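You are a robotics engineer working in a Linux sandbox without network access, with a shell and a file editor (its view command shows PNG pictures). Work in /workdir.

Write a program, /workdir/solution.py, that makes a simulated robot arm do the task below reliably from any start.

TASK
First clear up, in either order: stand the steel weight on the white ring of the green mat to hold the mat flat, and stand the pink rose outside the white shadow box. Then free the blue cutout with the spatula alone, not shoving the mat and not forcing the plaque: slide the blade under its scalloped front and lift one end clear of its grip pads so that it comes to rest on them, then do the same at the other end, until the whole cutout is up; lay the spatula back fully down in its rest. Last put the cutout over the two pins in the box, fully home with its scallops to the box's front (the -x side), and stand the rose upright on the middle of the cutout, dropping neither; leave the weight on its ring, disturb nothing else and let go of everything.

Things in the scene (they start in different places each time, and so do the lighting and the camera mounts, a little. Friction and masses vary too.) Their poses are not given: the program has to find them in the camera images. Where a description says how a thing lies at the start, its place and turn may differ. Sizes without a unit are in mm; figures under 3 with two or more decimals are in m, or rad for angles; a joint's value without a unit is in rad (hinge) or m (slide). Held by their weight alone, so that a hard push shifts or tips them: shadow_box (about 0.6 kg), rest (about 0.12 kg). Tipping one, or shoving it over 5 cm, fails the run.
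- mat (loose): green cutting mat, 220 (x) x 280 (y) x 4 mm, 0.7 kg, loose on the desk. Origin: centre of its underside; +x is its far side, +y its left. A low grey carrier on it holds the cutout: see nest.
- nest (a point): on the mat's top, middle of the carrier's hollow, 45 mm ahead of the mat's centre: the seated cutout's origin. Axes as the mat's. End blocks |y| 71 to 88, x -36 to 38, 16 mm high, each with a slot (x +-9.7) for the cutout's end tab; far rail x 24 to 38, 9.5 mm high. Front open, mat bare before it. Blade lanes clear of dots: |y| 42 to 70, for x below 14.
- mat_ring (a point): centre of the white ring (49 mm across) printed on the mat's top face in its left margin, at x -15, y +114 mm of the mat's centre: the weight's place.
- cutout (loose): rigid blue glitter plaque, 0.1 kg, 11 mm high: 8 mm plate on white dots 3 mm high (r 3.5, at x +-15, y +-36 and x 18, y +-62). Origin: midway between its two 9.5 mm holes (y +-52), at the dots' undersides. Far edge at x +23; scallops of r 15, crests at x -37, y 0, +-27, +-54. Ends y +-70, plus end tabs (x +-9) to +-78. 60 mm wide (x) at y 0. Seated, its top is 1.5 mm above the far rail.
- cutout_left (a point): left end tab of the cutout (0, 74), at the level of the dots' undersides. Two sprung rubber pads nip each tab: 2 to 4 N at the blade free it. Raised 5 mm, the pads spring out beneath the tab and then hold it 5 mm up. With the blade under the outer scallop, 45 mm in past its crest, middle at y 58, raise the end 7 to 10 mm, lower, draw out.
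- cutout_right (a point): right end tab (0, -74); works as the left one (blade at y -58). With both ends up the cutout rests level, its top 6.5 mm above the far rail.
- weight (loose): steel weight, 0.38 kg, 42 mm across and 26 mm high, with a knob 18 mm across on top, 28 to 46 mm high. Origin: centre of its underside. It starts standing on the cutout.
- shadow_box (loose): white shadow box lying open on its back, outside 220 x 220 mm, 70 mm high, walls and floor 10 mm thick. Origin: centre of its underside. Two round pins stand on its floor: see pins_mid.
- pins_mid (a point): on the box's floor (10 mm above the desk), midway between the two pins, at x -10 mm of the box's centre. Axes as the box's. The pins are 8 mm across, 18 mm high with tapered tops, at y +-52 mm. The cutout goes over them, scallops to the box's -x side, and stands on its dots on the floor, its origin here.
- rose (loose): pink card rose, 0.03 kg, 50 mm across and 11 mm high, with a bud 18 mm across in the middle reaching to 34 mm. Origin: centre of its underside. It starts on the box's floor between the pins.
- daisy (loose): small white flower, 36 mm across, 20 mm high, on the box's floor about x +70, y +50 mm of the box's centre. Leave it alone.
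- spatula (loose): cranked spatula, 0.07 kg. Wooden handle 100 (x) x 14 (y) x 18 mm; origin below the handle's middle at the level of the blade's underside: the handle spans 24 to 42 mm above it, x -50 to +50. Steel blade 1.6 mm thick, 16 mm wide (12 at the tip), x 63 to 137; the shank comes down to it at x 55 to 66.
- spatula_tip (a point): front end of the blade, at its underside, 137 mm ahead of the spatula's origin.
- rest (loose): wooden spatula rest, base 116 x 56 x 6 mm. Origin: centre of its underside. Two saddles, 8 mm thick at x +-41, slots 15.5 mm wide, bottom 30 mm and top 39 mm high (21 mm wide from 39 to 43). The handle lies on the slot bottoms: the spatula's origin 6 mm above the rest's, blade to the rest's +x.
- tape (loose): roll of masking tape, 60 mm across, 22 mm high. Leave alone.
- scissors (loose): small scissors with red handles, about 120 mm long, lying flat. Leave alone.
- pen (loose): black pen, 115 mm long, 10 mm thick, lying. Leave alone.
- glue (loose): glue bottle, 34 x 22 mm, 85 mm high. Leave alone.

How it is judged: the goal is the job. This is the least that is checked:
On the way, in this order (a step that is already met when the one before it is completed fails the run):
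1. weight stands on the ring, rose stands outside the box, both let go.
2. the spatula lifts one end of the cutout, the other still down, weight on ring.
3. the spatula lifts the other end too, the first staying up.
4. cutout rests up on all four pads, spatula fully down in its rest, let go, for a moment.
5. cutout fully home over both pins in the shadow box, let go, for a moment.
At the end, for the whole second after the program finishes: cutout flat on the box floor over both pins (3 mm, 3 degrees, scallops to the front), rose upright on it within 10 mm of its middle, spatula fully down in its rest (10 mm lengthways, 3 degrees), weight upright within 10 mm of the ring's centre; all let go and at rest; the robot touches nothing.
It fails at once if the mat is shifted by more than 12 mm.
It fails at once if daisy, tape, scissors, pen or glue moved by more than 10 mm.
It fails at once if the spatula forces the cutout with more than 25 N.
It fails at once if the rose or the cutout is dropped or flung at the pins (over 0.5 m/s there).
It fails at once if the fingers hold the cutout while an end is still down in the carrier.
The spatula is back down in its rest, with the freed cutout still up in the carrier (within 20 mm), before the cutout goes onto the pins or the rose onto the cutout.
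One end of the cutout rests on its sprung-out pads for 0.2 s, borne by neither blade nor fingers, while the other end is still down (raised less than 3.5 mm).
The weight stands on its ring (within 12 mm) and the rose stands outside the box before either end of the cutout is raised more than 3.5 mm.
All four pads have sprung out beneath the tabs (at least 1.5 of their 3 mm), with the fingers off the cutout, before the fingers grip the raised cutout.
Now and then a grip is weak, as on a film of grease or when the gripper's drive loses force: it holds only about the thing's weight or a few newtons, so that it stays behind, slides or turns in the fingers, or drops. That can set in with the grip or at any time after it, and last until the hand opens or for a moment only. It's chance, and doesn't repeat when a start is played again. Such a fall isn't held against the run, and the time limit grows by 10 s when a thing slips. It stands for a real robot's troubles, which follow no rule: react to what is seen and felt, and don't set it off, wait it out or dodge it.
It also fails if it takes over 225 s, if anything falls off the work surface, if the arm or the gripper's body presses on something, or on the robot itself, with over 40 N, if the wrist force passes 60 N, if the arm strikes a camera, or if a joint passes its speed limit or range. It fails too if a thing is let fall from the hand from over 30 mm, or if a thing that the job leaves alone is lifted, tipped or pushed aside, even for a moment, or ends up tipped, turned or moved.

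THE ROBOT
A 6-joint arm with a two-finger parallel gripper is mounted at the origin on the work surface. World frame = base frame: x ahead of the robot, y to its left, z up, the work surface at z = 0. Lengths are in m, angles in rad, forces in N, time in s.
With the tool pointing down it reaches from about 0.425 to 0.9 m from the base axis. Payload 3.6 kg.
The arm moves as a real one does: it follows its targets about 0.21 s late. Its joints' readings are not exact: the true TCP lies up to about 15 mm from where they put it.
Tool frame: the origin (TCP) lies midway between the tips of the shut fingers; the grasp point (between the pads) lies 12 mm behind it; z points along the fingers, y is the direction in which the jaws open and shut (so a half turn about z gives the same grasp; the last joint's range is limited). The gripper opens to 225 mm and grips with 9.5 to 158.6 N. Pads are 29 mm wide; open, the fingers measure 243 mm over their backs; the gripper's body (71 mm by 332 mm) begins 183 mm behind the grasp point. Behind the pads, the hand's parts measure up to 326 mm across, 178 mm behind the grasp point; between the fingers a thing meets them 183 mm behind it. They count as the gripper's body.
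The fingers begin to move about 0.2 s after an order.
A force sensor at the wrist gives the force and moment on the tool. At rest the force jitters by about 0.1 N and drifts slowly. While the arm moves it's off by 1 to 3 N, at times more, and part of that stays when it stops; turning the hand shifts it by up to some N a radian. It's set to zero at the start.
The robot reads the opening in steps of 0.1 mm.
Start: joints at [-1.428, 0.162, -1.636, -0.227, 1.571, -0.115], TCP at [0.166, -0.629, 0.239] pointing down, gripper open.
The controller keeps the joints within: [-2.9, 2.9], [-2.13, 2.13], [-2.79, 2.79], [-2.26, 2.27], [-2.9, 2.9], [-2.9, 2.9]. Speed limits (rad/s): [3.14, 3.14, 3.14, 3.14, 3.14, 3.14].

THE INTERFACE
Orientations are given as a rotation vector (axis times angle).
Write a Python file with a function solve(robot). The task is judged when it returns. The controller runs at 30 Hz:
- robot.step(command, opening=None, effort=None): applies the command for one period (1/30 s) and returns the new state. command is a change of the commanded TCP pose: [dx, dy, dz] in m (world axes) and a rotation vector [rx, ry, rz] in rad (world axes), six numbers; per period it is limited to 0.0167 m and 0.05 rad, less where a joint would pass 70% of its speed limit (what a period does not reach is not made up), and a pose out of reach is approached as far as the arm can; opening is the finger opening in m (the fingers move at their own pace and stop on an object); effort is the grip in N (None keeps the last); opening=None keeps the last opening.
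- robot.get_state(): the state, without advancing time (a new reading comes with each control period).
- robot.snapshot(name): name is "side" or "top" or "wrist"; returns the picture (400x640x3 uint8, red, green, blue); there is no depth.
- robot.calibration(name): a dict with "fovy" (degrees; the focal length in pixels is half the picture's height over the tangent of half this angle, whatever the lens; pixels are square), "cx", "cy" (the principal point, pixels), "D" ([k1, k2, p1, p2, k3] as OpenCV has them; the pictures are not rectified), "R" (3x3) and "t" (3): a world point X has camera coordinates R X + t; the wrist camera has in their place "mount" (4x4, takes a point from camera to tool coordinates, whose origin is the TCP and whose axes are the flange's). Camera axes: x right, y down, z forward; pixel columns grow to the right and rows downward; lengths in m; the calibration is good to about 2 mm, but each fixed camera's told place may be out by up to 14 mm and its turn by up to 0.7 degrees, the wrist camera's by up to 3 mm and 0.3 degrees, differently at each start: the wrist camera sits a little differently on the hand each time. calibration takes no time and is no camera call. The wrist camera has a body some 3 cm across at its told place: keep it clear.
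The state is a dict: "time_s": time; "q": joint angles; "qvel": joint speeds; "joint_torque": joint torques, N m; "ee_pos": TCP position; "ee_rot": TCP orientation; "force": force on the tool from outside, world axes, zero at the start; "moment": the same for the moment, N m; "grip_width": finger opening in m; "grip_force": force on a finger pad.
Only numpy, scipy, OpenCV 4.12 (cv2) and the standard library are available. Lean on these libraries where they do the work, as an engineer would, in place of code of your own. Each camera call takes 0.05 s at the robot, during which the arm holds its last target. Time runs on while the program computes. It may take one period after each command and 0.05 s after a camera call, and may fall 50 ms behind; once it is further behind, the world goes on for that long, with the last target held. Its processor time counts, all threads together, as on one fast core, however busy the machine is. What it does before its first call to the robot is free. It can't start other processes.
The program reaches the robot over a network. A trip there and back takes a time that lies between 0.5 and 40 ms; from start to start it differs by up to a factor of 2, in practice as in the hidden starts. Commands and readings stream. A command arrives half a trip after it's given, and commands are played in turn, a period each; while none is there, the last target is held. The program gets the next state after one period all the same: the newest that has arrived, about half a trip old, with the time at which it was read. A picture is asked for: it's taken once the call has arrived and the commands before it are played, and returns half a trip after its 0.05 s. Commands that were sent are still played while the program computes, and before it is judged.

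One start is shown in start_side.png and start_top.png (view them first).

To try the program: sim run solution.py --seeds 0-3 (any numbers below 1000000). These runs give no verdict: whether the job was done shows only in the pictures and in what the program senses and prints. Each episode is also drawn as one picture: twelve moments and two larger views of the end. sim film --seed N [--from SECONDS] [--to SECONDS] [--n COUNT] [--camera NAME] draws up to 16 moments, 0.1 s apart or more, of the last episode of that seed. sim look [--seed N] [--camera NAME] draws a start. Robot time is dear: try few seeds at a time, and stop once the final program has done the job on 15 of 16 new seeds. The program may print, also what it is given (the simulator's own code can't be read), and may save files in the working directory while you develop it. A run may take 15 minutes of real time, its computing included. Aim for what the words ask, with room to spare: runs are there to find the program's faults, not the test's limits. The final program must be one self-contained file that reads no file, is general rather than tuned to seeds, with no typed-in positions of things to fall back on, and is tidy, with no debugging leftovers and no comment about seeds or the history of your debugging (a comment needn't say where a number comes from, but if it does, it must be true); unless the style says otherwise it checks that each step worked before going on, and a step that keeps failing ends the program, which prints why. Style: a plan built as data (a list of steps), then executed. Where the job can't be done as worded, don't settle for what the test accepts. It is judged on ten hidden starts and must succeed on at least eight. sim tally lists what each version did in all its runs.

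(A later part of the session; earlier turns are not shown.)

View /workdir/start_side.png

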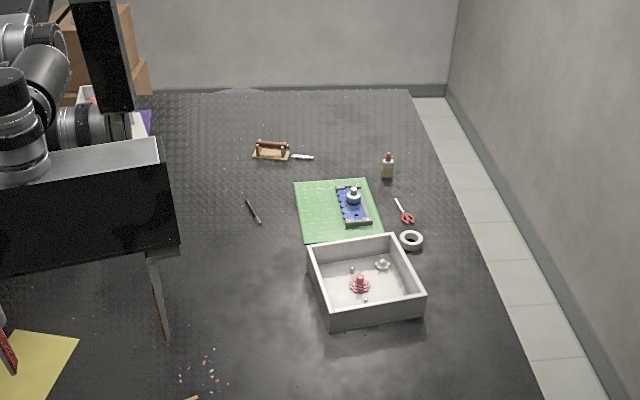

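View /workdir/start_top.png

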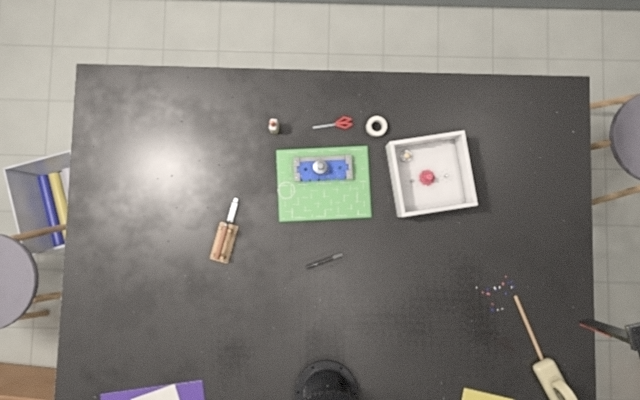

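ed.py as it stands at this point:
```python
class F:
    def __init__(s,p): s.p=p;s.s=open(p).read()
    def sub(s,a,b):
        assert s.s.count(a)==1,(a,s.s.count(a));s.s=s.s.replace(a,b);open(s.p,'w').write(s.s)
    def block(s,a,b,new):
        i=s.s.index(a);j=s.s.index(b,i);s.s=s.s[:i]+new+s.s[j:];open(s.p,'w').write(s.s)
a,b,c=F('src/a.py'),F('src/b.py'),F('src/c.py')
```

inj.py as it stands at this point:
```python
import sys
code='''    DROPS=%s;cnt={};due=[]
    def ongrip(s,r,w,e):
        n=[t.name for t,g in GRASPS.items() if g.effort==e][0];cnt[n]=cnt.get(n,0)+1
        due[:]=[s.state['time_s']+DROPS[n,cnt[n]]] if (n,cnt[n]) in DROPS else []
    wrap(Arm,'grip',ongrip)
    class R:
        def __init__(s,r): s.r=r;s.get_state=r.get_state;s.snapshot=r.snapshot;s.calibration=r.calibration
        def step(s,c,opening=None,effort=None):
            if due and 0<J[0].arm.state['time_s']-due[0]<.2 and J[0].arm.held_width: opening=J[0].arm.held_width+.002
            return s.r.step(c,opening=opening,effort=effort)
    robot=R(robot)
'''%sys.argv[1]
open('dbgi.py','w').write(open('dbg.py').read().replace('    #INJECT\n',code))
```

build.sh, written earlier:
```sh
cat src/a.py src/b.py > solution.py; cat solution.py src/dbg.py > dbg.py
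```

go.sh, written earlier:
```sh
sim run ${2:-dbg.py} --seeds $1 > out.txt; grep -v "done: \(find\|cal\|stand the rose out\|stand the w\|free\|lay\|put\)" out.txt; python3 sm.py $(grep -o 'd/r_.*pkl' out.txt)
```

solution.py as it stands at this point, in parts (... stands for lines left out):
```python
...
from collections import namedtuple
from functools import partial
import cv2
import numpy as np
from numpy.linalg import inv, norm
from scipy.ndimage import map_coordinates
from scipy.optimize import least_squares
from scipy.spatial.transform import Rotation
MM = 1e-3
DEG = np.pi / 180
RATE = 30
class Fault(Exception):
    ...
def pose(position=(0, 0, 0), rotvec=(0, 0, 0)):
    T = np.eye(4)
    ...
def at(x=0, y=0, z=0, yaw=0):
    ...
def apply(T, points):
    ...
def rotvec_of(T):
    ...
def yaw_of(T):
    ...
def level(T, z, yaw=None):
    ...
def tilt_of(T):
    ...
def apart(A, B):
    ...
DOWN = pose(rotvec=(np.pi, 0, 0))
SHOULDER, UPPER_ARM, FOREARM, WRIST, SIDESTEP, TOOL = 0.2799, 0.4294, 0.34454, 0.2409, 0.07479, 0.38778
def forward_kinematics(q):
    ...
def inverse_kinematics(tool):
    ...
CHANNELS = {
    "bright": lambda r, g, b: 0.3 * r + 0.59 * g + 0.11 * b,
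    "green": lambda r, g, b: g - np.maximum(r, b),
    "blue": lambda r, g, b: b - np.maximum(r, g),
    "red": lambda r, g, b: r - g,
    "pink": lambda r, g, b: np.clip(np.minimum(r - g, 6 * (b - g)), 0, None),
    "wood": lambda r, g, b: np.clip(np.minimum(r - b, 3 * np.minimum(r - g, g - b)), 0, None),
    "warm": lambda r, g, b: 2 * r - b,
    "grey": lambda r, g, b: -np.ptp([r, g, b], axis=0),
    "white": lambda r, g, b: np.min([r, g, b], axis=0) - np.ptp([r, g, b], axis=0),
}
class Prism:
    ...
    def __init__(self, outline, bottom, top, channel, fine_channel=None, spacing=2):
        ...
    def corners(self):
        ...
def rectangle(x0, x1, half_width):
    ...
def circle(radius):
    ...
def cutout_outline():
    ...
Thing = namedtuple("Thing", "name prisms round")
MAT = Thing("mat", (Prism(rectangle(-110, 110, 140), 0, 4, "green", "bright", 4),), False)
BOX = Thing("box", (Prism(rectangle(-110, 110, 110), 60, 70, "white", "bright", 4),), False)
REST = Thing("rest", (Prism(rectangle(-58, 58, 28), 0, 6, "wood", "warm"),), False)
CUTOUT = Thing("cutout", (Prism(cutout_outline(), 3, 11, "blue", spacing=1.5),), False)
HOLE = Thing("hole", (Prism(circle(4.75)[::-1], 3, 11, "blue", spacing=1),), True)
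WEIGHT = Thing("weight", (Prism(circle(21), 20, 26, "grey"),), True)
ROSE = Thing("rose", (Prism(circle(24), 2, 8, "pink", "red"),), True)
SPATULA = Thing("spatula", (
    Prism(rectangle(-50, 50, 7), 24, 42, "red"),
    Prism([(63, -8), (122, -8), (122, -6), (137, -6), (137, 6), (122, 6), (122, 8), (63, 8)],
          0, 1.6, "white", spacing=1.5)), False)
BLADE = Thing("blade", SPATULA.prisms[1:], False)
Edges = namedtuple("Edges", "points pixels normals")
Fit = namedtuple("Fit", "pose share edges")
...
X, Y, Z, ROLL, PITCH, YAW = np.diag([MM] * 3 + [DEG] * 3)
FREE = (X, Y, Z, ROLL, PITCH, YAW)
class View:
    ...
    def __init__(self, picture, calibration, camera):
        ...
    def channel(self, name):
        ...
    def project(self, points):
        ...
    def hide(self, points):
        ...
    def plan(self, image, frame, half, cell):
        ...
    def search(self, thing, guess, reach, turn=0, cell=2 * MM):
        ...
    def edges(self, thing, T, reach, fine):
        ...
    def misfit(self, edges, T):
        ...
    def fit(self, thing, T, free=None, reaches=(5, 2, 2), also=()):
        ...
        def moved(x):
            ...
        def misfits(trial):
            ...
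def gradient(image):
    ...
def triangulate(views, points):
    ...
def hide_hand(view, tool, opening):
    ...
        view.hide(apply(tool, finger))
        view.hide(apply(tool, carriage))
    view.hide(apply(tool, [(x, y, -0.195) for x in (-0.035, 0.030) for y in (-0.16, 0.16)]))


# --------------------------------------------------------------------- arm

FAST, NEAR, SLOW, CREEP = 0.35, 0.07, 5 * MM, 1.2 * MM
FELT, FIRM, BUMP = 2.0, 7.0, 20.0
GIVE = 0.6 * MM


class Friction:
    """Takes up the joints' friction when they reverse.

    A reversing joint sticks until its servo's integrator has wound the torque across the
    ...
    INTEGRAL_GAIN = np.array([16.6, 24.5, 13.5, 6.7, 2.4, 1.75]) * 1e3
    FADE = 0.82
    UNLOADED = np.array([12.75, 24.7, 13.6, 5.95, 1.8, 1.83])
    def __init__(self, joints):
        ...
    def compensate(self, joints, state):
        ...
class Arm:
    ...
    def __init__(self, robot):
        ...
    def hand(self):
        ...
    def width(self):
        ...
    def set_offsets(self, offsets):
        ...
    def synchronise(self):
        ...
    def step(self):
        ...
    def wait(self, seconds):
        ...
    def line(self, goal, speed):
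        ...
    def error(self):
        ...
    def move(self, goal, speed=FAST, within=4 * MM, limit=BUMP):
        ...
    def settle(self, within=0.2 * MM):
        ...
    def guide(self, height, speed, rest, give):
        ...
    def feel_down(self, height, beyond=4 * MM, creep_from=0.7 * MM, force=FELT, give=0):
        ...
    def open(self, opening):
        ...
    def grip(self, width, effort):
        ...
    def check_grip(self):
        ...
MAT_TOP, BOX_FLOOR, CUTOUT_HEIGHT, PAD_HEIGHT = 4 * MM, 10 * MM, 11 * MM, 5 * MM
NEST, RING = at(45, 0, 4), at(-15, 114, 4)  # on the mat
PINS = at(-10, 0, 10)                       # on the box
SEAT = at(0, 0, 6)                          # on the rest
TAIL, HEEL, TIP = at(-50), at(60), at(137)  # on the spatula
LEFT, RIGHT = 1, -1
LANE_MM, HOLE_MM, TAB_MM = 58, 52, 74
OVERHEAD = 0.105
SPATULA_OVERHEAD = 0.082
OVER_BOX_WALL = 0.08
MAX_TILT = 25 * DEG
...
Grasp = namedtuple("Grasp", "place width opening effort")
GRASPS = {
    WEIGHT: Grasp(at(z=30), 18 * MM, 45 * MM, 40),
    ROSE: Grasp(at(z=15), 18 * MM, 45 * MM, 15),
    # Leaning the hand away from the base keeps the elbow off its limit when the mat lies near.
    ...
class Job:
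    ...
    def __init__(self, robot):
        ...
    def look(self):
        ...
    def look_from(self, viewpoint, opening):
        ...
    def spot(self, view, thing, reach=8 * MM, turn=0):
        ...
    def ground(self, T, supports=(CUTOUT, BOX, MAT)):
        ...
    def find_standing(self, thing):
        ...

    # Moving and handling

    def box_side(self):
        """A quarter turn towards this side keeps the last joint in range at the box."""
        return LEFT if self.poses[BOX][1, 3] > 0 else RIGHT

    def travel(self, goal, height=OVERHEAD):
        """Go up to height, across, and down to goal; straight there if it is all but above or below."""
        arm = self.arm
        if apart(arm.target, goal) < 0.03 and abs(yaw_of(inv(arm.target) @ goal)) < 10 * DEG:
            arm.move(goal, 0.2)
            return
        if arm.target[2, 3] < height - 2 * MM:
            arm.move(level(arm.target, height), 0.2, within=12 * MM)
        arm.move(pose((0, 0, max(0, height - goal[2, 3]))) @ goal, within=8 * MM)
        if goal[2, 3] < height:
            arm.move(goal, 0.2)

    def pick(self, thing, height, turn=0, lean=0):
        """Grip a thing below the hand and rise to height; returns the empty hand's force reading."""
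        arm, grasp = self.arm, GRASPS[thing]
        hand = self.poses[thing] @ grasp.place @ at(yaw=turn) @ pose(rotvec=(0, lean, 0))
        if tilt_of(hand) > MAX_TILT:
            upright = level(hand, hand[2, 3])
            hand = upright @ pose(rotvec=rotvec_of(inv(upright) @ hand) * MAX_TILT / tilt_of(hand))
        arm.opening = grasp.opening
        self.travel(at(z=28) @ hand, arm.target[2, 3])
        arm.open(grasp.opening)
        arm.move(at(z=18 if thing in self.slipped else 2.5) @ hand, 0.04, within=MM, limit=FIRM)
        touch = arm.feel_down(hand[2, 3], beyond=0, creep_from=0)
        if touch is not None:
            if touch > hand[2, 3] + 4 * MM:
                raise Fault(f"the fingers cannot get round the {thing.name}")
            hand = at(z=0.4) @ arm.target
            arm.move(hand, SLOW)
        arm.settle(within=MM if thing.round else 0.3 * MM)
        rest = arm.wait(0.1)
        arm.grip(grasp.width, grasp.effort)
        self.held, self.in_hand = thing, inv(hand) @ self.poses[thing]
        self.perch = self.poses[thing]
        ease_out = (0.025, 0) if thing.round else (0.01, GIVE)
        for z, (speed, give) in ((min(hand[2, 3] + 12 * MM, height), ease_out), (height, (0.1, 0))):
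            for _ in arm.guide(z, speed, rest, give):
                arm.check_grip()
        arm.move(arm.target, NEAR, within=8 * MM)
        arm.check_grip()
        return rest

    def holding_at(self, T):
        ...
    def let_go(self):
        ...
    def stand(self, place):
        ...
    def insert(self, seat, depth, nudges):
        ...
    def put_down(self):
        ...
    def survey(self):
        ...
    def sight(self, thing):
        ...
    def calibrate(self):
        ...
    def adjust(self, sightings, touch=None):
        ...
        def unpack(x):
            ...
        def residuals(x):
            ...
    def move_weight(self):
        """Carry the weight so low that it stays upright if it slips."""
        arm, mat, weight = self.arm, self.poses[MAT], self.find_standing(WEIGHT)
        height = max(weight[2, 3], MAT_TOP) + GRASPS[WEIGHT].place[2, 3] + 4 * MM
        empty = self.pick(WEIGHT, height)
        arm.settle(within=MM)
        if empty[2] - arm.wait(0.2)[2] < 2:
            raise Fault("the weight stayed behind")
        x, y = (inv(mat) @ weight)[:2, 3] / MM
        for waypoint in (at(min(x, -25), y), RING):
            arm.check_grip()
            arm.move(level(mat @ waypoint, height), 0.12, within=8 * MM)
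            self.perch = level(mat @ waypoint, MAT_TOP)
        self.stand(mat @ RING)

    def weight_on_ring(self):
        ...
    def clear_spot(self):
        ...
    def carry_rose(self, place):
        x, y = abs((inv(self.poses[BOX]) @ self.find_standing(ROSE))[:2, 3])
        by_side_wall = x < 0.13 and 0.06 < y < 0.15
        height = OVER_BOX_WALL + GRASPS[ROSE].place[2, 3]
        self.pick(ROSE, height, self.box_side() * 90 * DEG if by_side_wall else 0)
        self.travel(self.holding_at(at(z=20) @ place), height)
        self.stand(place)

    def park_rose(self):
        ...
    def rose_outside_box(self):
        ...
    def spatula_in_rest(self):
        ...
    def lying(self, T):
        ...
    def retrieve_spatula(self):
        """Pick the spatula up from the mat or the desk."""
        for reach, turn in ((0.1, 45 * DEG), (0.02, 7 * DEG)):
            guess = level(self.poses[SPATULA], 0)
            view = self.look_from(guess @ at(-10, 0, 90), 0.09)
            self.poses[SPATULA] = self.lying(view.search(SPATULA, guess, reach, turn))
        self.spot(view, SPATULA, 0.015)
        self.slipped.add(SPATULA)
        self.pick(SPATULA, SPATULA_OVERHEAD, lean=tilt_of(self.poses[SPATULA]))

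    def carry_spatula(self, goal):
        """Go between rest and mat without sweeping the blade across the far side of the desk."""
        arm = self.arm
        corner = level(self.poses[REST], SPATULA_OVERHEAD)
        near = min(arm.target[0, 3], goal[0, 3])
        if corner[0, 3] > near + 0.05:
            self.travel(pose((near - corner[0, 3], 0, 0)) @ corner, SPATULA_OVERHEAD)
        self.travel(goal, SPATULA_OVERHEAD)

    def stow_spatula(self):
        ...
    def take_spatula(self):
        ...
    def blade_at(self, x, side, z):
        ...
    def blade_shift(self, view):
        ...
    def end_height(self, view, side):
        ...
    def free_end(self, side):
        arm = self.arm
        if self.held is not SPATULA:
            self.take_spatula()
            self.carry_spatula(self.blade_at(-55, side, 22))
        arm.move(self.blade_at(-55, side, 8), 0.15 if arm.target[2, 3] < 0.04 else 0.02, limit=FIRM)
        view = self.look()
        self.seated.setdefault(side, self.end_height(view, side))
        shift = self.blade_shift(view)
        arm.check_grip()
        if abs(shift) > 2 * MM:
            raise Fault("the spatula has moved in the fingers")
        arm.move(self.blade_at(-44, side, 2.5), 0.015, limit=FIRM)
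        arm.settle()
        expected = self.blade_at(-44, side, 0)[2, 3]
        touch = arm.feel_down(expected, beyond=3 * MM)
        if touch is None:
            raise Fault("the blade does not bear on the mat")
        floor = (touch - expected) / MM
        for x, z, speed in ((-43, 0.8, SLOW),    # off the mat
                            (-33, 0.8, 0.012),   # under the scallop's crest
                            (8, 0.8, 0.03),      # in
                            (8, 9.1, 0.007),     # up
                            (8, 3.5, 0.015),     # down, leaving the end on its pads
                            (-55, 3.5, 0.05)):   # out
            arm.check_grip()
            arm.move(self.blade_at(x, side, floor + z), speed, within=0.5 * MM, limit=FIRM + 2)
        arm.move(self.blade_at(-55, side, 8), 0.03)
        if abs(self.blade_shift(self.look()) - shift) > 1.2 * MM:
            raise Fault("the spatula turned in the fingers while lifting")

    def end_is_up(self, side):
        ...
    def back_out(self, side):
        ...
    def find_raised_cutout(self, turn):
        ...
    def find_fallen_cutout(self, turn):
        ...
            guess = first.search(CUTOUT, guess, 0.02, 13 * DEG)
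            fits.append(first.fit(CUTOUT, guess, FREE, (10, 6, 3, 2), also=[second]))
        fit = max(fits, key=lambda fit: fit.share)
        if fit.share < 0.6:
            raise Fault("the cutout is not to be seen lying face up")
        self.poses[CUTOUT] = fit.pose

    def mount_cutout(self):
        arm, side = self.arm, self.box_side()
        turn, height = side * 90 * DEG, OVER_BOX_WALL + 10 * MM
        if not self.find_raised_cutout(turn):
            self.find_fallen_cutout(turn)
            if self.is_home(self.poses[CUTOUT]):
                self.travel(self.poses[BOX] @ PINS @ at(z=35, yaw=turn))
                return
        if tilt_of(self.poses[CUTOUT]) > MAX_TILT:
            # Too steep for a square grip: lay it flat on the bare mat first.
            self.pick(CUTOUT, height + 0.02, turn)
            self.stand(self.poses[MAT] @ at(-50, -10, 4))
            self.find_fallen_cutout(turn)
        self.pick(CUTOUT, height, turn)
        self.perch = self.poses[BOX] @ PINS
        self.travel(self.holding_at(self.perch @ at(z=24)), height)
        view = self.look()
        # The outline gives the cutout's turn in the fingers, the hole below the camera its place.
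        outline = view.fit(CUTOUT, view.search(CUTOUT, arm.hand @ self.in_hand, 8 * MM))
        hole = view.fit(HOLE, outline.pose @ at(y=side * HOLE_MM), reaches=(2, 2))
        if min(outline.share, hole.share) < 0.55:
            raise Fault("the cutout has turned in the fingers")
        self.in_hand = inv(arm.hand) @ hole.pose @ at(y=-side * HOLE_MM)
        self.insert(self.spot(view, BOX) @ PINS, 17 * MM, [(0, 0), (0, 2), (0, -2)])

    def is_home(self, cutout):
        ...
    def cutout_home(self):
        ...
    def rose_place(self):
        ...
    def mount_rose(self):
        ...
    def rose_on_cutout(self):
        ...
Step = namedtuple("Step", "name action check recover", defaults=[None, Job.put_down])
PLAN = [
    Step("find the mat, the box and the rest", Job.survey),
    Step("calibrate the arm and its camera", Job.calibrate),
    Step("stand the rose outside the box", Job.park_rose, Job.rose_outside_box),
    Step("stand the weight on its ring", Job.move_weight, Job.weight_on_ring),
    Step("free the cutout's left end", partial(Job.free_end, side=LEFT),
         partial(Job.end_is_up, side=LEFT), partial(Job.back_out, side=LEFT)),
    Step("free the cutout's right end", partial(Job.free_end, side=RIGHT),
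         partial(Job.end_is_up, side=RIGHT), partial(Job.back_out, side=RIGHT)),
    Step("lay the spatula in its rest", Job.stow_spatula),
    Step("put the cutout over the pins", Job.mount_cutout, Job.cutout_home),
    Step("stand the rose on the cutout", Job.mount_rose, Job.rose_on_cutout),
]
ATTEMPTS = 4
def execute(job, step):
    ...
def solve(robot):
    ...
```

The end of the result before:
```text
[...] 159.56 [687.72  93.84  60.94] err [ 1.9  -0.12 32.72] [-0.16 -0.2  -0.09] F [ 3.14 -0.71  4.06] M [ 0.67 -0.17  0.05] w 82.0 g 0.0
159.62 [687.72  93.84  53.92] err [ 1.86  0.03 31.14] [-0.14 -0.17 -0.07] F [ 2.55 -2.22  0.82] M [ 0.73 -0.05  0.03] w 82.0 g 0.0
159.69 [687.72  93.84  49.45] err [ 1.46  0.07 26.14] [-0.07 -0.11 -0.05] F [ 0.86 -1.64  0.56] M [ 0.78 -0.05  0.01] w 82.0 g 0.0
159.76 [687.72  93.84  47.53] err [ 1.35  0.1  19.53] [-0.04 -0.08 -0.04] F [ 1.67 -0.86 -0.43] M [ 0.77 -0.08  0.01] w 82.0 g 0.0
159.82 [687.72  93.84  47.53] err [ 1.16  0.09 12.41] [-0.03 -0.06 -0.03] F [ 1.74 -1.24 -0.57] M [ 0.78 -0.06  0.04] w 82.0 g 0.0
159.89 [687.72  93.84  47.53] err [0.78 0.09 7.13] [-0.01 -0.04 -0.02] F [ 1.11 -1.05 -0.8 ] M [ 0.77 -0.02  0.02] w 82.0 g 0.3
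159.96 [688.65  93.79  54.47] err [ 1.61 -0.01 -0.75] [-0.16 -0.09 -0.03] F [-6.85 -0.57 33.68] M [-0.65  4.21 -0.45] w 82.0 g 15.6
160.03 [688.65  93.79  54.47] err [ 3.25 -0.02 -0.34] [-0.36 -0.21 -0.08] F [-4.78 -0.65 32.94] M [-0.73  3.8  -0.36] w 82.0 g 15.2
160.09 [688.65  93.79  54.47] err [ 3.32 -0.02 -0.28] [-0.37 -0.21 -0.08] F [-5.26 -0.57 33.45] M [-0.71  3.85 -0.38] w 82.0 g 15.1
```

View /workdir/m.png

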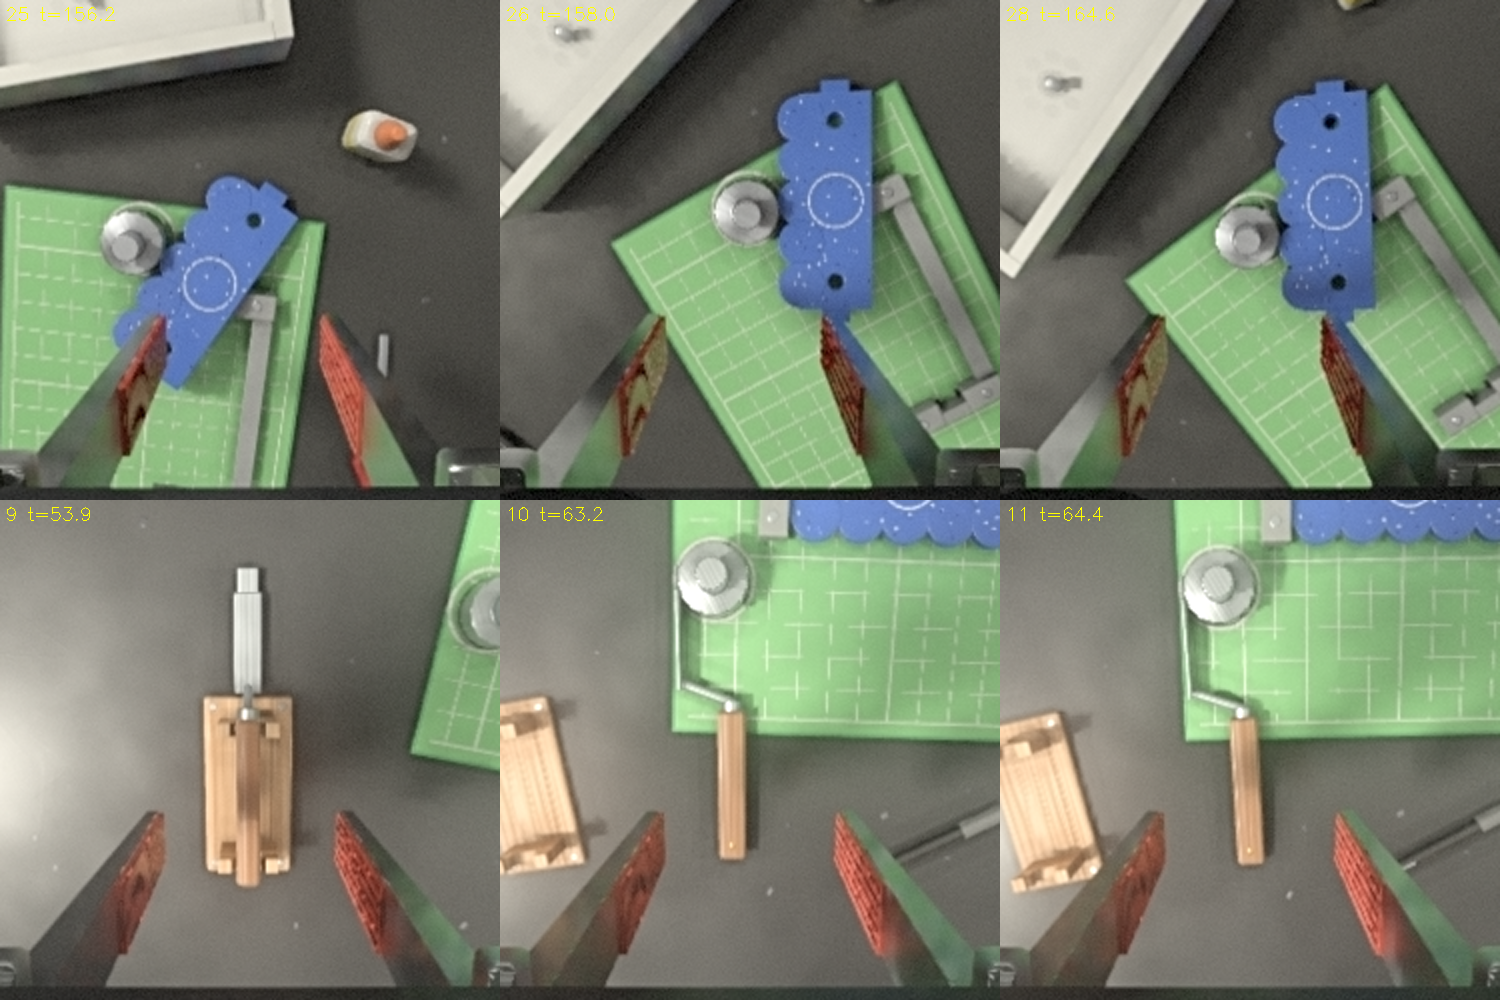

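```bash
cd /workdir; python3 - <<'E'
from ed import *
c.sub("def pick(self, thing, height, turn=0, lean=0):","def pick(self, thing, height, variant=at()):")
c.sub("grasp.place @ at(yaw=turn) @ pose(rotvec=(0, lean, 0))\n","grasp.place @ variant\n")
c.sub("lean=tilt_of(self.poses[SPATULA]))","pose(rotvec=(0, tilt_of(self.poses[SPATULA]), 0)))")
c.sub("self.pick(ROSE, height, self.box_side() * 90 * DEG if by_side_wall else 0)","self.pick(ROSE, height, at(yaw=self.box_side() * 90 * DEG if by_side_wall else 0))")
c.sub("self.pick(CUTOUT, height + 0.02, turn)","self.pick_cutout(height + 0.02, turn)")
c.sub("self.pick(CUTOUT, height, turn)","self.pick_cutout(height, turn)")
c.sub("    def mount_cutout",'''    def pick_cutout(self, height, turn):
        """Grip across the middlemost scallop that keeps the fingers off the weight and the walls."""
        def room(crest):
            fingers = apply(self.poses[CUTOUT], np.array([(-52, crest, 0), (39, crest, 0)]) * MM)
            to_weight = norm(fingers[:, :2] - self.poses[WEIGHT][:2, 3], axis=1) - 21 * MM
            to_wall = abs(abs(apply(inv(self.poses[BOX]), fingers)[:, :2]).max(1) - 0.105) - 5 * MM
            return min(*to_weight, *to_wall, 0.02)

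        self.pick(CUTOUT, height, at(y=max((0, 27, -27, 54, -54), key=room), yaw=turn))

    def mount_cutout''')
c.sub("def travel(self, goal, height=OVERHEAD):","def travel(self, goal, height=OVERHEAD, speed=FAST):")
c.sub("@ goal, within=8","@ goal, speed, within=8")
c.sub("@ corner, SPATULA_OVERHEAD)","@ corner, SPATULA_OVERHEAD, GENTLE)")
c.sub("self.travel(goal, SPATULA_OVERHEAD)","self.travel(goal, SPATULA_OVERHEAD, GENTLE)")
c.sub("height), 0.12, within","height), GENTLE, within")
b.sub("FAST, NEAR, SLOW, CREEP = 0.35, 0.07, 5 * MM, 1.2 * MM\nFELT, FIRM, BUMP = 2.0, 7.0, 20.0\nGIVE = 0.6 * MM","FAST, GENTLE, NEAR, SLOW, CREEP = 0.35, 0.12, 0.07, 5 * MM, 1.2 * MM  # m/s\nFELT, FIRM, BUMP = 2.0, 7.0, 20.0                                     # N\nGIVE = 0.6 * MM                                                       # m/s per N")
c.sub('''            self.carry_spatula(self.blade_at(-55, side, 22))
        arm.move(self.blade_at(-55, side, 8), 0.15 if arm.target[2, 3] < 0.04 else 0.02, limit=FIRM)
''','''            self.carry_spatula(self.blade_at(-55, side, 22))
            arm.move(self.blade_at(-55, side, 8), 0.02, limit=FIRM)
        else:
            arm.move(self.blade_at(-55, side, 8), GENTLE)
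''')
E
sh build.sh; python3 inj.py "{('cutout',1):2.75}"; sh go.sh 10 dbgi.py; sed -n '/^# -* skills/,$p' solution.py; awk 'length>105' solution.py
```

```text
seed 10: ran (166.27 s, 1.54 s of it while the program computed)
  peaks (forces smoothed over 0.04 s; joint_speed as a share of its limit): {'wrist_N': 8.51, 'joint_speed': 0.57}
  printed:
     22.6 s  could not stand the rose outside the box: the grip has lost its force
    119.3 s  could not put the cutout over the pins: it slipped out of the fingers
    164.6 s  done: stand the rose on the cutout
    d/r_22171172.pkl
seed 10 drawn, picture: /workdir/pics/film_24_10.png
1 run
d/r_22171172.pkl
 touch [(2.1, 7.1), (None, 0.6), (None, 0.6), (0.42, 3.7), (None, 0.3), (0.14, 3.6), (None, 0.5), (-0.37, 2.1), (-0.26, 2.0), (-0.03, 7.4), (None, 0.6), (None, 0.5), (-0.05, 4.7), (None, 0.7), (-0.48, 3.3)]
 END [-0.2, 4.72, -0.62, 4.48] SHIFT [-0.27, -0.21, -0.29, -0.26]
 minshare {'blade': 0.96, 'box': 1.0, 'cutout': 0.98, 'hole': 1.0, 'mat': 0.93, 'rest': 0.93, 'rose': 1.0, 'weight': 0.67}
 inhand [array([-0.2,  0.1,  0. ])] home [array([ 0.7, -0. , -2.1, -0.2])] box [613.5 327.4  10.1] [613.5 327.5  10. ] mat [647.1   3.6] [647.    3.6] [647.1   3.5] [647.    3.5] [646.2   3.2] [646.2   3.1] [646.6   3.2] [646.7   3.2]
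 weak [] minq3 -2.40
# ------------------------------------------------------------------ skills

MAT_TOP, BOX_FLOOR, CUTOUT_HEIGHT, PAD_HEIGHT = 4 * MM, 10 * MM, 11 * MM, 5 * MM
NEST, RING = at(45, 0, 4), at(-15, 114, 4)  # on the mat
PINS = at(-10, 0, 10)                       # on the box
SEAT = at(0, 0, 6)                          # on the rest
TAIL, HEEL, TIP = at(-50), at(60), at(137)  # on the spatula
LEFT, RIGHT = 1, -1
LANE_MM, HOLE_MM, TAB_MM = 58, 52, 74
OVERHEAD = 0.105
SPATULA_OVERHEAD = 0.082
OVER_BOX_WALL = 0.08
MAX_TILT = 25 * DEG

# The fingertips' place on the thing, its width there, the opening on approach, the grip in N.
Grasp = namedtuple("Grasp", "place width opening effort")
GRASPS = {
    WEIGHT: Grasp(at(z=30), 18 * MM, 45 * MM, 40),
    ROSE: Grasp(at(z=15), 18 * MM, 45 * MM, 15),
    # Leaning the hand away from the base keeps the elbow off its limit when the mat lies near.
    SPATULA: Grasp(at(14, 0, 20) @ pose(rotvec=(0, 3 * DEG, 0)), 14 * MM, 36 * MM, 100),
    CUTOUT: Grasp(at(-6.8, 0, 5.5), 60 * MM, 82 * MM, 50),
}


class Job:
    """The robot, what it knows of the scene, and the skills that the plan is made of."""

    def __init__(self, robot):
        self.robot = robot
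        self.arm = Arm(robot)
        self.lens = robot.calibration("wrist")
        self.mount = np.array(self.lens["mount"])
        self.overview = None
        self.poses = {}
        self.held = self.in_hand = None
        self.perch = None  # where the held thing is put down after a fault
        self.slipped = set()
        self.seated = {}   # the apparent height of each end of the cutout before it is lifted

    # Looking

    def look(self):
        self.arm.settle(within=1.5 * MM)
        picture = self.robot.snapshot("wrist")
        self.arm.state = self.robot.get_state()
        tool = self.arm.hand @ DOWN
        view = View(picture, self.lens, tool @ self.mount)
        hide_hand(view, tool, self.arm.width)
        return view

    def look_from(self, viewpoint, opening):
        self.arm.opening = opening
        self.travel(viewpoint)
        self.arm.open(opening)
        return self.look()

    def spot(self, view, thing, reach=8 * MM, turn=0):
        """Update a thing's pose from a view, looking near where it was last known to be."""
        fit = view.fit(thing, view.search(thing, self.poses[thing], reach, turn))
        if fit.share < 0.55:
            raise Fault(f"the {thing.name} is not to be seen where it should be")
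        self.poses[thing] = fit.pose
        return fit.pose

    def ground(self, T, supports=(CUTOUT, BOX, MAT)):
        """The height of the support, or else of the desk, below T."""
        tops = {CUTOUT: CUTOUT_HEIGHT, BOX: BOX_FLOOR, MAT: MAT_TOP}
        for thing in supports:
            outline, point = thing.prisms[0].outline, apply(inv(self.poses[thing]), T[:3, 3])[:2]
            if (outline.min(0) < point).all() and (point < outline.max(0)).all():
                return self.poses[thing][2, 3] + tops[thing]
        return 0

    def find_standing(self, thing):
        """Look from above for the weight or the rose."""
        view = self.look_from(level(self.poses[thing], OVERHEAD) @ at(-15), 0.07)
        for reach in (0.12, 0.015):
            guess = level(self.poses[thing], self.ground(self.poses[thing]))
            self.poses[thing] = view.search(thing, guess, reach)
        return self.spot(view, thing)

    # Moving and handling

    def box_side(self):
        """A quarter turn towards this side keeps the last joint in range at the box."""
        return LEFT if self.poses[BOX][1, 3] > 0 else RIGHT

    def travel(self, goal, height=OVERHEAD, speed=FAST):
        """Go up to height, across, and down to goal; straight there if it is all but above or below."""
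        arm = self.arm
        if apart(arm.target, goal) < 0.03 and abs(yaw_of(inv(arm.target) @ goal)) < 10 * DEG:
            arm.move(goal, 0.2)
            return
        if arm.target[2, 3] < height - 2 * MM:
            arm.move(level(arm.target, height), 0.2, within=12 * MM)
        arm.move(pose((0, 0, max(0, height - goal[2, 3]))) @ goal, speed, within=8 * MM)
        if goal[2, 3] < height:
            arm.move(goal, 0.2)

    def pick(self, thing, height, variant=at()):
        """Grip a thing below the hand and rise to height; returns the empty hand's force reading."""
        arm, grasp = self.arm, GRASPS[thing]
        hand = self.poses[thing] @ grasp.place @ variant
        if tilt_of(hand) > MAX_TILT:
            upright = level(hand, hand[2, 3])
            hand = upright @ pose(rotvec=rotvec_of(inv(upright) @ hand) * MAX_TILT / tilt_of(hand))
        arm.opening = grasp.opening
        self.travel(at(z=28) @ hand, arm.target[2, 3])
        arm.open(grasp.opening)
        arm.move(at(z=18 if thing in self.slipped else 2.5) @ hand, 0.04, within=MM, limit=FIRM)
        touch = arm.feel_down(hand[2, 3], beyond=0, creep_from=0)
        if touch is not None:
            if touch > hand[2, 3] + 4 * MM:
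                raise Fault(f"the fingers cannot get round the {thing.name}")
            hand = at(z=0.4) @ arm.target
            arm.move(hand, SLOW)
        arm.settle(within=MM if thing.round else 0.3 * MM)
        rest = arm.wait(0.1)
        arm.grip(grasp.width, grasp.effort)
        self.held, self.in_hand = thing, inv(hand) @ self.poses[thing]
        self.perch = self.poses[thing]
        ease_out = (0.025, 0) if thing.round else (0.01, GIVE)
        for z, (speed, give) in ((min(hand[2, 3] + 12 * MM, height), ease_out), (height, (0.1, 0))):
            for _ in arm.guide(z, speed, rest, give):
                arm.check_grip()
        arm.move(arm.target, NEAR, within=8 * MM)
        arm.check_grip()
        return rest

    def holding_at(self, T):
        """The hand pose that puts the held thing at T."""
        return T @ inv(self.in_hand)

    def let_go(self):
        """Open the fingers and draw them clear."""
        arm = self.arm
        opening = min(arm.width + 16 * MM, 0.2)
        if self.held:
            self.poses[self.held] = arm.hand @ self.in_hand
            self.held = None
        arm.open(opening)
        arm.move(at(z=25) @ arm.target, NEAR, within=np.inf)

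    def stand(self, place):
        """Stand the held thing, already above place, on it by feel: it may hang lower than it did."""
        arm, hand = self.arm, self.holding_at(place)
        self.perch = place
        if arm.target[2, 3] > hand[2, 3] + 23 * MM:
            self.travel(at(z=20) @ hand, arm.target[2, 3])
        arm.settle(within=MM)
        arm.feel_down(hand[2, 3])
        self.let_go()

    def insert(self, seat, depth, nudges):
        """Lower the held thing by depth into a close fit, trying each nudge in mm until it enters."""
        arm = self.arm
        self.perch = seat
        for nudge in nudges:
            hand = self.holding_at(seat @ at(*nudge))
            arm.move(pose((0, 0, depth)) @ hand, 0.03, limit=FIRM)
            arm.settle()
            touch = arm.feel_down(hand[2, 3], force=FIRM, give=GIVE)
            if touch is None or touch < hand[2, 3] + 2.5 * MM:
                self.let_go()
                return
            arm.move(pose((0, 0, depth)) @ hand, 0.01)
        raise Fault(f"the {self.held.name} does not go home")

    def put_down(self):
        """After a fault: empty the hand without dropping what it may still hold."""
        self.slipped.add(self.held)
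        if not self.arm.held_width:
            self.let_go()
        elif self.arm.hand[2, 3] > self.holding_at(self.perch)[2, 3] + 2 * MM:
            self.stand(self.perch)
        else:
            self.arm.target = self.arm.hand
            self.let_go()

    # Getting one's bearings

    def survey(self):
        lens = self.robot.calibration("top")
        extrinsics = np.vstack([np.c_[lens["R"], lens["t"]], (0, 0, 0, 1)])
        view = self.overview = View(self.robot.snapshot("top"), lens, inv(extrinsics))
        for thing in (MAT, BOX, REST):
            fit = view.fit(thing, view.search(thing, at(650), 0.55, 45 * DEG, cell=5 * MM))
            if fit.share < 0.45:
                raise Fault(f"the top camera does not show the {thing.name}")
            self.poses[thing] = fit.pose

    def sight(self, thing):
        view = self.look()
        rough = view.search(thing, self.poses[thing], 0.06, 4 * DEG)
        fit = view.fit(thing, view.fit(thing, rough, (X, Y, Z, YAW), (7, 4)).pose, FREE, (3, 2))
        if fit.share < 0.55:
            raise Fault(f"the wrist camera does not show the {thing.name}")
        return thing, view, self.arm.state["q"], fit.edges

    def calibrate(self):
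        """Find the joints' offsets and the wrist camera's mount from four views and a touch."""
        arm = self.arm
        arm.opening = 0
        self.travel(at(20, -170) @ level(self.poses[MAT], 0.18, -90 * DEG))
        station = self.poses[MAT] @ at(-55, 0, 75)
        sightings = []
        for yaw in (-90 * DEG, 0, 90 * DEG):
            arm.move(station @ at(yaw=yaw))
            sightings.append(self.sight(MAT))
        arm.synchronise()
        self.adjust(sightings)
        arm.move(self.poses[MAT] @ at(-55, 0, 11, 90 * DEG), NEAR, within=MM, limit=FIRM)
        if arm.feel_down(MAT_TOP, beyond=6 * MM, creep_from=3.5 * MM) is None:
            raise Fault("the fingers did not find the mat")
        touch = inverse_kinematics(arm.target @ DOWN) - arm.offsets
        arm.move(at(z=3) @ arm.target, 0.02, within=np.inf)
        self.travel(self.poses[BOX] @ at(-40, 0, 115))
        self.adjust([*sightings, self.sight(BOX)], touch)
        self.poses[SPATULA] = self.poses[REST] @ SEAT
        self.poses[CUTOUT] = self.poses[MAT] @ NEST
        self.poses[WEIGHT] = self.poses[CUTOUT]
        self.poses[ROSE] = self.poses[BOX] @ PINS

    def adjust(self, sightings, touch=None):
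        """Least squares over offsets, mount, the mat's and box's places and the edges' bias."""
        spreads = np.r_[[0.5 * DEG] * 5, [1.5 * MM] * 3, [0.15 * DEG] * 3, [0.05, 0.05, 0.1] * 2, 0.2]

        def unpack(x):
            offsets, shift, turn, mat, box, bias = np.split(x * spreads, [5, 8, 11, 14, 17])
            poses = {thing: self.poses[thing] @ pose((*d[:2], 0), (0, 0, d[2]))
                     for thing, d in ((MAT, mat), (BOX, box))}
            return np.r_[0, offsets], self.lens["mount"] @ pose(shift, turn), poses, bias

        def residuals(x):
            offsets, mount, poses, bias = unpack(x)
            # Priors and touch enter as many small terms, so that the robust loss keeps their weight.
            parts = [np.repeat(x, 25) / 5]
            for thing, view, q, edges in sightings:
                view.camera = forward_kinematics(q + offsets) @ mount
                parts.append(view.misfit(edges, poses[thing]) + bias)
            if touch is not None:
                parts.append(np.repeat(forward_kinematics(touch + offsets)[2, 3] - MAT_TOP, 100) / MM)
            return np.concatenate(parts)

        result = least_squares(residuals, np.zeros(len(spreads)), method="lm", ftol=1e-4)
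        result = least_squares(residuals, result.x, loss="soft_l1", f_scale=0.3, ftol=1e-5)
        if np.median(abs(result.fun)) > 0.4:
            raise Fault("the views of the mat and the box disagree")
        offsets, self.mount, poses, _ = unpack(result.x)
        self.arm.set_offsets(offsets)
        # What only the top camera has seen shifts along with the mat.
        shift = poses[MAT] @ inv(self.poses[MAT])
        self.overview.camera = shift @ self.overview.camera
        self.poses = {thing: shift @ T for thing, T in self.poses.items()}
        self.poses.update({thing: poses[thing] for thing, *_ in sightings})

    # Clearing up

    def move_weight(self):
        """Carry the weight so low that it stays upright if it slips."""
        arm, mat, weight = self.arm, self.poses[MAT], self.find_standing(WEIGHT)
        height = max(weight[2, 3], MAT_TOP) + GRASPS[WEIGHT].place[2, 3] + 4 * MM
        empty = self.pick(WEIGHT, height)
        arm.settle(within=MM)
        if empty[2] - arm.wait(0.2)[2] < 2:
            raise Fault("the weight stayed behind")
        x, y = (inv(mat) @ weight)[:2, 3] / MM
        for waypoint in (at(min(x, -25), y), RING):
            arm.check_grip()
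            arm.move(level(mat @ waypoint, height), GENTLE, within=8 * MM)
            self.perch = level(mat @ waypoint, MAT_TOP)
        self.stand(mat @ RING)

    def weight_on_ring(self):
        return apart(self.find_standing(WEIGHT), self.poses[MAT] @ RING) < 5 * MM

    def clear_spot(self):
        """A bare patch of desk near the box, within reach and off the spatula's way."""
        box, half, cell = self.poses[BOX], 80, 5 * MM
        desk = self.overview.plan(self.overview.channel("bright"), box, half, cell)
        taken = (norm(gradient(desk), axis=2) > 4).astype(np.uint8)
        way = np.vstack([apply(self.poses[MAT] @ at(x), MAT.prisms[0].corners()) for x in (0, -100)]
                        + [apply(self.poses[REST], REST.prisms[0].corners())])
        for points in (apply(inv(box), way), BOX.prisms[0].corners()):
            cv2.fillConvexPoly(taken, cv2.convexHull((points[:, :2] / cell + half).astype(np.int32)), 1)
        room = cv2.distanceTransform(1 - taken, cv2.DIST_L2, 5).ravel() * cell
        y, x = (np.indices(taken.shape).reshape(2, -1) - half) * cell
        places = apply(box, np.c_[x, y, 0 * x])
        reachable = abs(norm(places, axis=1) - 0.64) < 0.17
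        best = np.where(reachable, np.minimum(room, 0.075) - 0.1 * np.hypot(x, y), -np.inf).argmax()
        if room[best] < 0.045:
            raise Fault("there is no bare desk near the box")
        return level(pose(places[best]), 0, yaw_of(box))

    def carry_rose(self, place):
        x, y = abs((inv(self.poses[BOX]) @ self.find_standing(ROSE))[:2, 3])
        by_side_wall = x < 0.13 and 0.06 < y < 0.15
        height = OVER_BOX_WALL + GRASPS[ROSE].place[2, 3]
        self.pick(ROSE, height, at(yaw=self.box_side() * 90 * DEG if by_side_wall else 0))
        self.travel(self.holding_at(at(z=20) @ place), height)
        self.stand(place)

    def park_rose(self):
        self.carry_rose(self.clear_spot())

    def rose_outside_box(self):
        return abs((inv(self.poses[BOX]) @ self.find_standing(ROSE))[:2, 3]).max() > 0.14

    # Handling the spatula

    def spatula_in_rest(self):
        view = self.look_from(self.poses[REST] @ at(-10, 0, 80), 0.09)
        seat = self.spot(view, REST, 0.04, 7 * DEG) @ SEAT
        fit = view.fit(BLADE, seat, (X,), (8, 2))
        if fit.share < 0.5 or apart(fit.pose, seat) > 7 * MM:
            return False
        self.poses[SPATULA] = fit.pose
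        self.slipped.discard(SPATULA)
        return True

    def lying(self, T):
        """The pose of the spatula at T when it lies on its heel and tail."""
        heel, tail = (self.ground(T @ end, (MAT,)) for end in (HEEL, TAIL))
        pitch = np.arctan2(24 * MM + heel - tail, apart(HEEL, TAIL))
        return level(T @ HEEL, heel) @ pose(rotvec=(0, -pitch, 0)) @ inv(HEEL)

    def retrieve_spatula(self):
        """Pick the spatula up from the mat or the desk."""
        for reach, turn in ((0.1, 45 * DEG), (0.02, 7 * DEG)):
            guess = level(self.poses[SPATULA], 0)
            view = self.look_from(guess @ at(-10, 0, 90), 0.09)
            self.poses[SPATULA] = self.lying(view.search(SPATULA, guess, reach, turn))
        self.spot(view, SPATULA, 0.015)
        self.slipped.add(SPATULA)
        self.pick(SPATULA, SPATULA_OVERHEAD, pose(rotvec=(0, tilt_of(self.poses[SPATULA]), 0)))

    def carry_spatula(self, goal):
        """Go between rest and mat without sweeping the blade across the far side of the desk."""
        arm = self.arm
        corner = level(self.poses[REST], SPATULA_OVERHEAD)
        near = min(arm.target[0, 3], goal[0, 3])
        if corner[0, 3] > near + 0.05:
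            self.travel(pose((near - corner[0, 3], 0, 0)) @ corner, SPATULA_OVERHEAD, GENTLE)
        self.travel(goal, SPATULA_OVERHEAD, GENTLE)

    def stow_spatula(self):
        """Get the spatula into its rest from wherever it is."""
        if self.held is not SPATULA:
            if apart(self.poses[SPATULA], self.poses[REST]) < 0.02 and self.spatula_in_rest():
                return
            self.retrieve_spatula()
        self.perch = self.poses[REST] @ SEAT
        self.carry_spatula(level(self.holding_at(self.perch), SPATULA_OVERHEAD) @ at(-20))
        view = self.look()
        slide = view.fit(BLADE, self.arm.hand @ self.in_hand, (X,), (8, 2))
        if slide.share > 0.55:
            self.in_hand = inv(self.arm.hand) @ slide.pose
        for prism in SPATULA.prisms:
            view.hide(apply(self.arm.hand @ self.in_hand, prism.corners()))
        seat = self.spot(view, REST) @ SEAT
        self.arm.move(self.holding_at(seat @ at(z=45)), NEAR)
        self.insert(seat, 16 * MM, [(0, 0), (0, 1), (0, -1)])
        if not self.spatula_in_rest():
            raise Fault("the spatula does not lie in its rest")

    def take_spatula(self):
        """The spatula is always taken from its rest, which fixes how it sits in the fingers."""
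        self.stow_spatula()
        self.pick(SPATULA, SPATULA_OVERHEAD)

    # Freeing the cutout

    def blade_at(self, x, side, z):
        """The hand pose with the blade in a lane, a little nose down, its tip at x, z mm of the nest."""
        tip = self.poses[MAT] @ NEST @ at(x, side * LANE_MM, z) @ pose(rotvec=(0, 0.3 * DEG, 0))
        return self.holding_at(tip @ inv(TIP))

    def blade_shift(self, view):
        """How far ahead of its place in the hand the blade appears; a turn in the fingers shows too."""
        expected = self.arm.hand @ self.in_hand
        fit = view.fit(BLADE, expected, (X, Y), (6, 2))
        if fit.share < 0.4:
            raise Fault("the blade is not to be seen ahead of the fingers")
        return (inv(expected) @ fit.pose)[0, 3]

    def end_height(self, view, side):
        """The apparent height of one end of the cutout above the nest."""
        lifts = {end: Z / 2 + end * ROLL / DEG / (2 * TAB_MM) for end in (LEFT, RIGHT)}
        before = view.fit(MAT, self.spot(view, MAT), (X, Y, Z, YAW)).pose @ NEST
        if -side in self.seated:
            before = before @ pose(*np.split(lifts[-side] * PAD_HEIGHT / MM, 2))
        fit = view.fit(CUTOUT, before, (X, Y, YAW, lifts[side]))
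        if fit.share < 0.55:
            raise Fault("the cutout is not to be seen in its carrier")
        return 2 * (fit.pose[2, 3] - before[2, 3])

    def free_end(self, side):
        arm = self.arm
        if self.held is not SPATULA:
            self.take_spatula()
            self.carry_spatula(self.blade_at(-55, side, 22))
            arm.move(self.blade_at(-55, side, 8), 0.02, limit=FIRM)
        else:
            arm.move(self.blade_at(-55, side, 8), GENTLE)
        view = self.look()
        self.seated.setdefault(side, self.end_height(view, side))
        shift = self.blade_shift(view)
        arm.check_grip()
        if abs(shift) > 2 * MM:
            raise Fault("the spatula has moved in the fingers")
        arm.move(self.blade_at(-44, side, 2.5), 0.015, limit=FIRM)
        arm.settle()
        expected = self.blade_at(-44, side, 0)[2, 3]
        touch = arm.feel_down(expected, beyond=3 * MM)
        if touch is None:
            raise Fault("the blade does not bear on the mat")
        floor = (touch - expected) / MM
        for x, z, speed in ((-43, 0.8, SLOW),    # off the mat
                            (-33, 0.8, 0.012),   # under the scallop's crest
                            (8, 0.8, 0.03),      # in
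                            (8, 9.1, 0.007),     # up
                            (8, 3.5, 0.015),     # down, leaving the end on its pads
                            (-55, 3.5, 0.05)):   # out
            arm.check_grip()
            arm.move(self.blade_at(x, side, floor + z), speed, within=0.5 * MM, limit=FIRM + 2)
        arm.move(self.blade_at(-55, side, 8), 0.03)
        if abs(self.blade_shift(self.look()) - shift) > 1.2 * MM:
            raise Fault("the spatula turned in the fingers while lifting")

    def end_is_up(self, side):
        return self.end_height(self.look(), side) - self.seated[side] > PAD_HEIGHT / 2

    def back_out(self, side):
        """After a fault at the carrier: draw the blade out, lay the spatula down and let go of it."""
        arm = self.arm
        if not arm.held_width or apart(arm.hand, self.blade_at(-25, 0, 0)) > 0.08:
            self.put_down()
            return
        x = (inv(self.poses[MAT] @ NEST) @ arm.hand @ self.in_hand @ TIP)[0, 3] / MM
        if x > -43:
            arm.move(self.blade_at(x, side, 1), 0.01, within=MM)
            arm.move(self.blade_at(-55, side, 1), 0.04)
        heel = level(arm.target @ self.in_hand @ HEEL, MAT_TOP + 3 * MM)
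        arm.move(self.holding_at(heel @ pose(rotvec=(0, -8 * DEG, 0)) @ inv(HEEL)), 0.01, limit=FIRM)
        arm.open(arm.width + 4 * MM)
        arm.wait(0.4)
        self.let_go()

    # Mounting

    def find_raised_cutout(self, turn):
        """Whether the cutout rests on its pads in the carrier."""
        raised = self.poses[MAT] @ NEST @ pose((0, 0, PAD_HEIGHT))
        if apart(self.poses[CUTOUT], raised) > 0.01:
            return False
        view = self.look_from(raised @ at(-7, 0, 55, turn) @ at(-20), 0.09)
        fit = view.fit(CUTOUT, raised)
        proud = view.fit(CUTOUT, fit.pose, (X, Y, Z)).pose[2, 3] - raised[2, 3]
        if fit.share < 0.8 or max(apart(fit.pose, raised), proud) > 3 * MM:
            return False
        self.poses[CUTOUT] = fit.pose
        return True

    def find_fallen_cutout(self, turn):
        """Find the cutout, which may lean on something, from two sides."""
        views = []
        for across in (-60, 60):
            viewpoint = level(self.poses[CUTOUT], OVERHEAD) @ at(yaw=turn) @ at(-65, across)
            view = self.look_from(viewpoint, GRASPS[CUTOUT].opening)
            self.poses[CUTOUT] = view.search(CUTOUT, level(self.poses[CUTOUT], 0.015), 0.12, 60 * DEG)
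            views.append((view, apply(self.poses[CUTOUT], (0, 0, CUTOUT_HEIGHT))))
        (first, second), middles = zip(*views)
        top = pose(triangulate((first, second), np.array(middles)), (0, 0, yaw_of(self.poses[CUTOUT])))
        fits = []
        for roll, pitch in ((0, 0), (25, 0), (-25, 0), (0, 30), (0, -30)):
            guess = top @ pose(rotvec=(roll * DEG, pitch * DEG, 0)) @ pose((0, 0, -CUTOUT_HEIGHT))
            guess = first.search(CUTOUT, guess, 0.02, 13 * DEG)
            fits.append(first.fit(CUTOUT, guess, FREE, (10, 6, 3, 2), also=[second]))
        fit = max(fits, key=lambda fit: fit.share)
        if fit.share < 0.6:
            raise Fault("the cutout is not to be seen lying face up")
        self.poses[CUTOUT] = fit.pose

    def pick_cutout(self, height, turn):
        """Grip across the middlemost scallop that keeps the fingers off the weight and the walls."""
        def room(crest):
            fingers = apply(self.poses[CUTOUT], np.array([(-52, crest, 0), (39, crest, 0)]) * MM)
            to_weight = norm(fingers[:, :2] - self.poses[WEIGHT][:2, 3], axis=1) - 21 * MM
            to_wall = abs(abs(apply(inv(self.poses[BOX]), fingers)[:, :2]).max(1) - 0.105) - 5 * MM
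            return min(*to_weight, *to_wall, 0.02)

        self.pick(CUTOUT, height, at(y=max((0, 27, -27, 54, -54), key=room), yaw=turn))

    def mount_cutout(self):
        arm, side = self.arm, self.box_side()
        turn, height = side * 90 * DEG, OVER_BOX_WALL + 10 * MM
        if not self.find_raised_cutout(turn):
            self.find_fallen_cutout(turn)
            if self.is_home(self.poses[CUTOUT]):
                self.travel(self.poses[BOX] @ PINS @ at(z=35, yaw=turn))
                return
        if tilt_of(self.poses[CUTOUT]) > MAX_TILT:
            # Too steep for a square grip: lay it flat on the bare mat first.
            self.pick_cutout(height + 0.02, turn)
            self.stand(self.poses[MAT] @ at(-50, -10, 4))
            self.find_fallen_cutout(turn)
        self.pick_cutout(height, turn)
        self.perch = self.poses[BOX] @ PINS
        self.travel(self.holding_at(self.perch @ at(z=24)), height)
        view = self.look()
        # The outline gives the cutout's turn in the fingers, the hole below the camera its place.
        outline = view.fit(CUTOUT, view.search(CUTOUT, arm.hand @ self.in_hand, 8 * MM))
        hole = view.fit(HOLE, outline.pose @ at(y=side * HOLE_MM), reaches=(2, 2))
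        if min(outline.share, hole.share) < 0.55:
            raise Fault("the cutout has turned in the fingers")
        self.in_hand = inv(arm.hand) @ hole.pose @ at(y=-side * HOLE_MM)
        self.insert(self.spot(view, BOX) @ PINS, 17 * MM, [(0, 0), (0, 2), (0, -2)])

    def is_home(self, cutout):
        error = inv(self.poses[BOX] @ PINS) @ cutout
        return max(norm(error[:2, 3]), error[2, 3]) < 2.5 * MM and norm(rotvec_of(error)) < 2.5 * DEG

    def cutout_home(self):
        view = self.look()
        seat = self.spot(view, BOX) @ PINS
        fit = view.fit(CUTOUT, seat, (X, Y, Z, YAW))
        self.poses[CUTOUT] = seat
        return fit.share > 0.55 and self.is_home(fit.pose)

    def rose_place(self):
        return self.poses[CUTOUT] @ pose((0, 0, CUTOUT_HEIGHT))

    def mount_rose(self):
        self.carry_rose(self.rose_place())

    def rose_on_cutout(self):
        return apart(self.find_standing(ROSE), self.rose_place()) < 5 * MM


# -------------------------------------------------------------------- plan

# An action raises Fault when it goes wrong; check, where given, then looks at the outcome.
Step = namedtuple("Step", "name action check recover", defaults=[None, Job.put_down])
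PLAN = [
    Step("find the mat, the box and the rest", Job.survey),
    Step("calibrate the arm and its camera", Job.calibrate),
    Step("stand the rose outside the box", Job.park_rose, Job.rose_outside_box),
    Step("stand the weight on its ring", Job.move_weight, Job.weight_on_ring),
    Step("free the cutout's left end", partial(Job.free_end, side=LEFT),
         partial(Job.end_is_up, side=LEFT), partial(Job.back_out, side=LEFT)),
    Step("free the cutout's right end", partial(Job.free_end, side=RIGHT),
         partial(Job.end_is_up, side=RIGHT), partial(Job.back_out, side=RIGHT)),
    Step("lay the spatula in its rest", Job.stow_spatula),
    Step("put the cutout over the pins", Job.mount_cutout, Job.cutout_home),
    Step("stand the rose on the cutout", Job.mount_rose, Job.rose_on_cutout),
]
ATTEMPTS = 4


def execute(job, step):
    """Do a step and check it, trying again after a fault. Returns whether it worked."""
    for _ in range(ATTEMPTS):
        try:
            step.action(job)
            if step.check is None or step.check(job):
                return True
            raise Fault("a look afterwards shows it is not done")
        except Fault as fault:
            print(f"{job.arm.state['time_s']:5.1f} s  could not {step.name}: {fault}")
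        for recover in (step.recover, Job.let_go):
            try:
                recover(job)
                break
            except Fault as fault:
                print(f"{job.arm.state['time_s']:5.1f} s  while recovering: {fault}")
    return False


def solve(robot):
    cv2.setNumThreads(1)
    job = Job(robot)
    for step in PLAN:
        if not execute(job, step):
            print(f"Giving up: failed {ATTEMPTS} times to {step.name}.")
            return
        print(f"{job.arm.state['time_s']:5.1f} s  done: {step.name}")
            shift = steps[k + 2] + np.clip((before - after) / (before - 2 * peak + after - 1e-6), -2, 2) / 8
```

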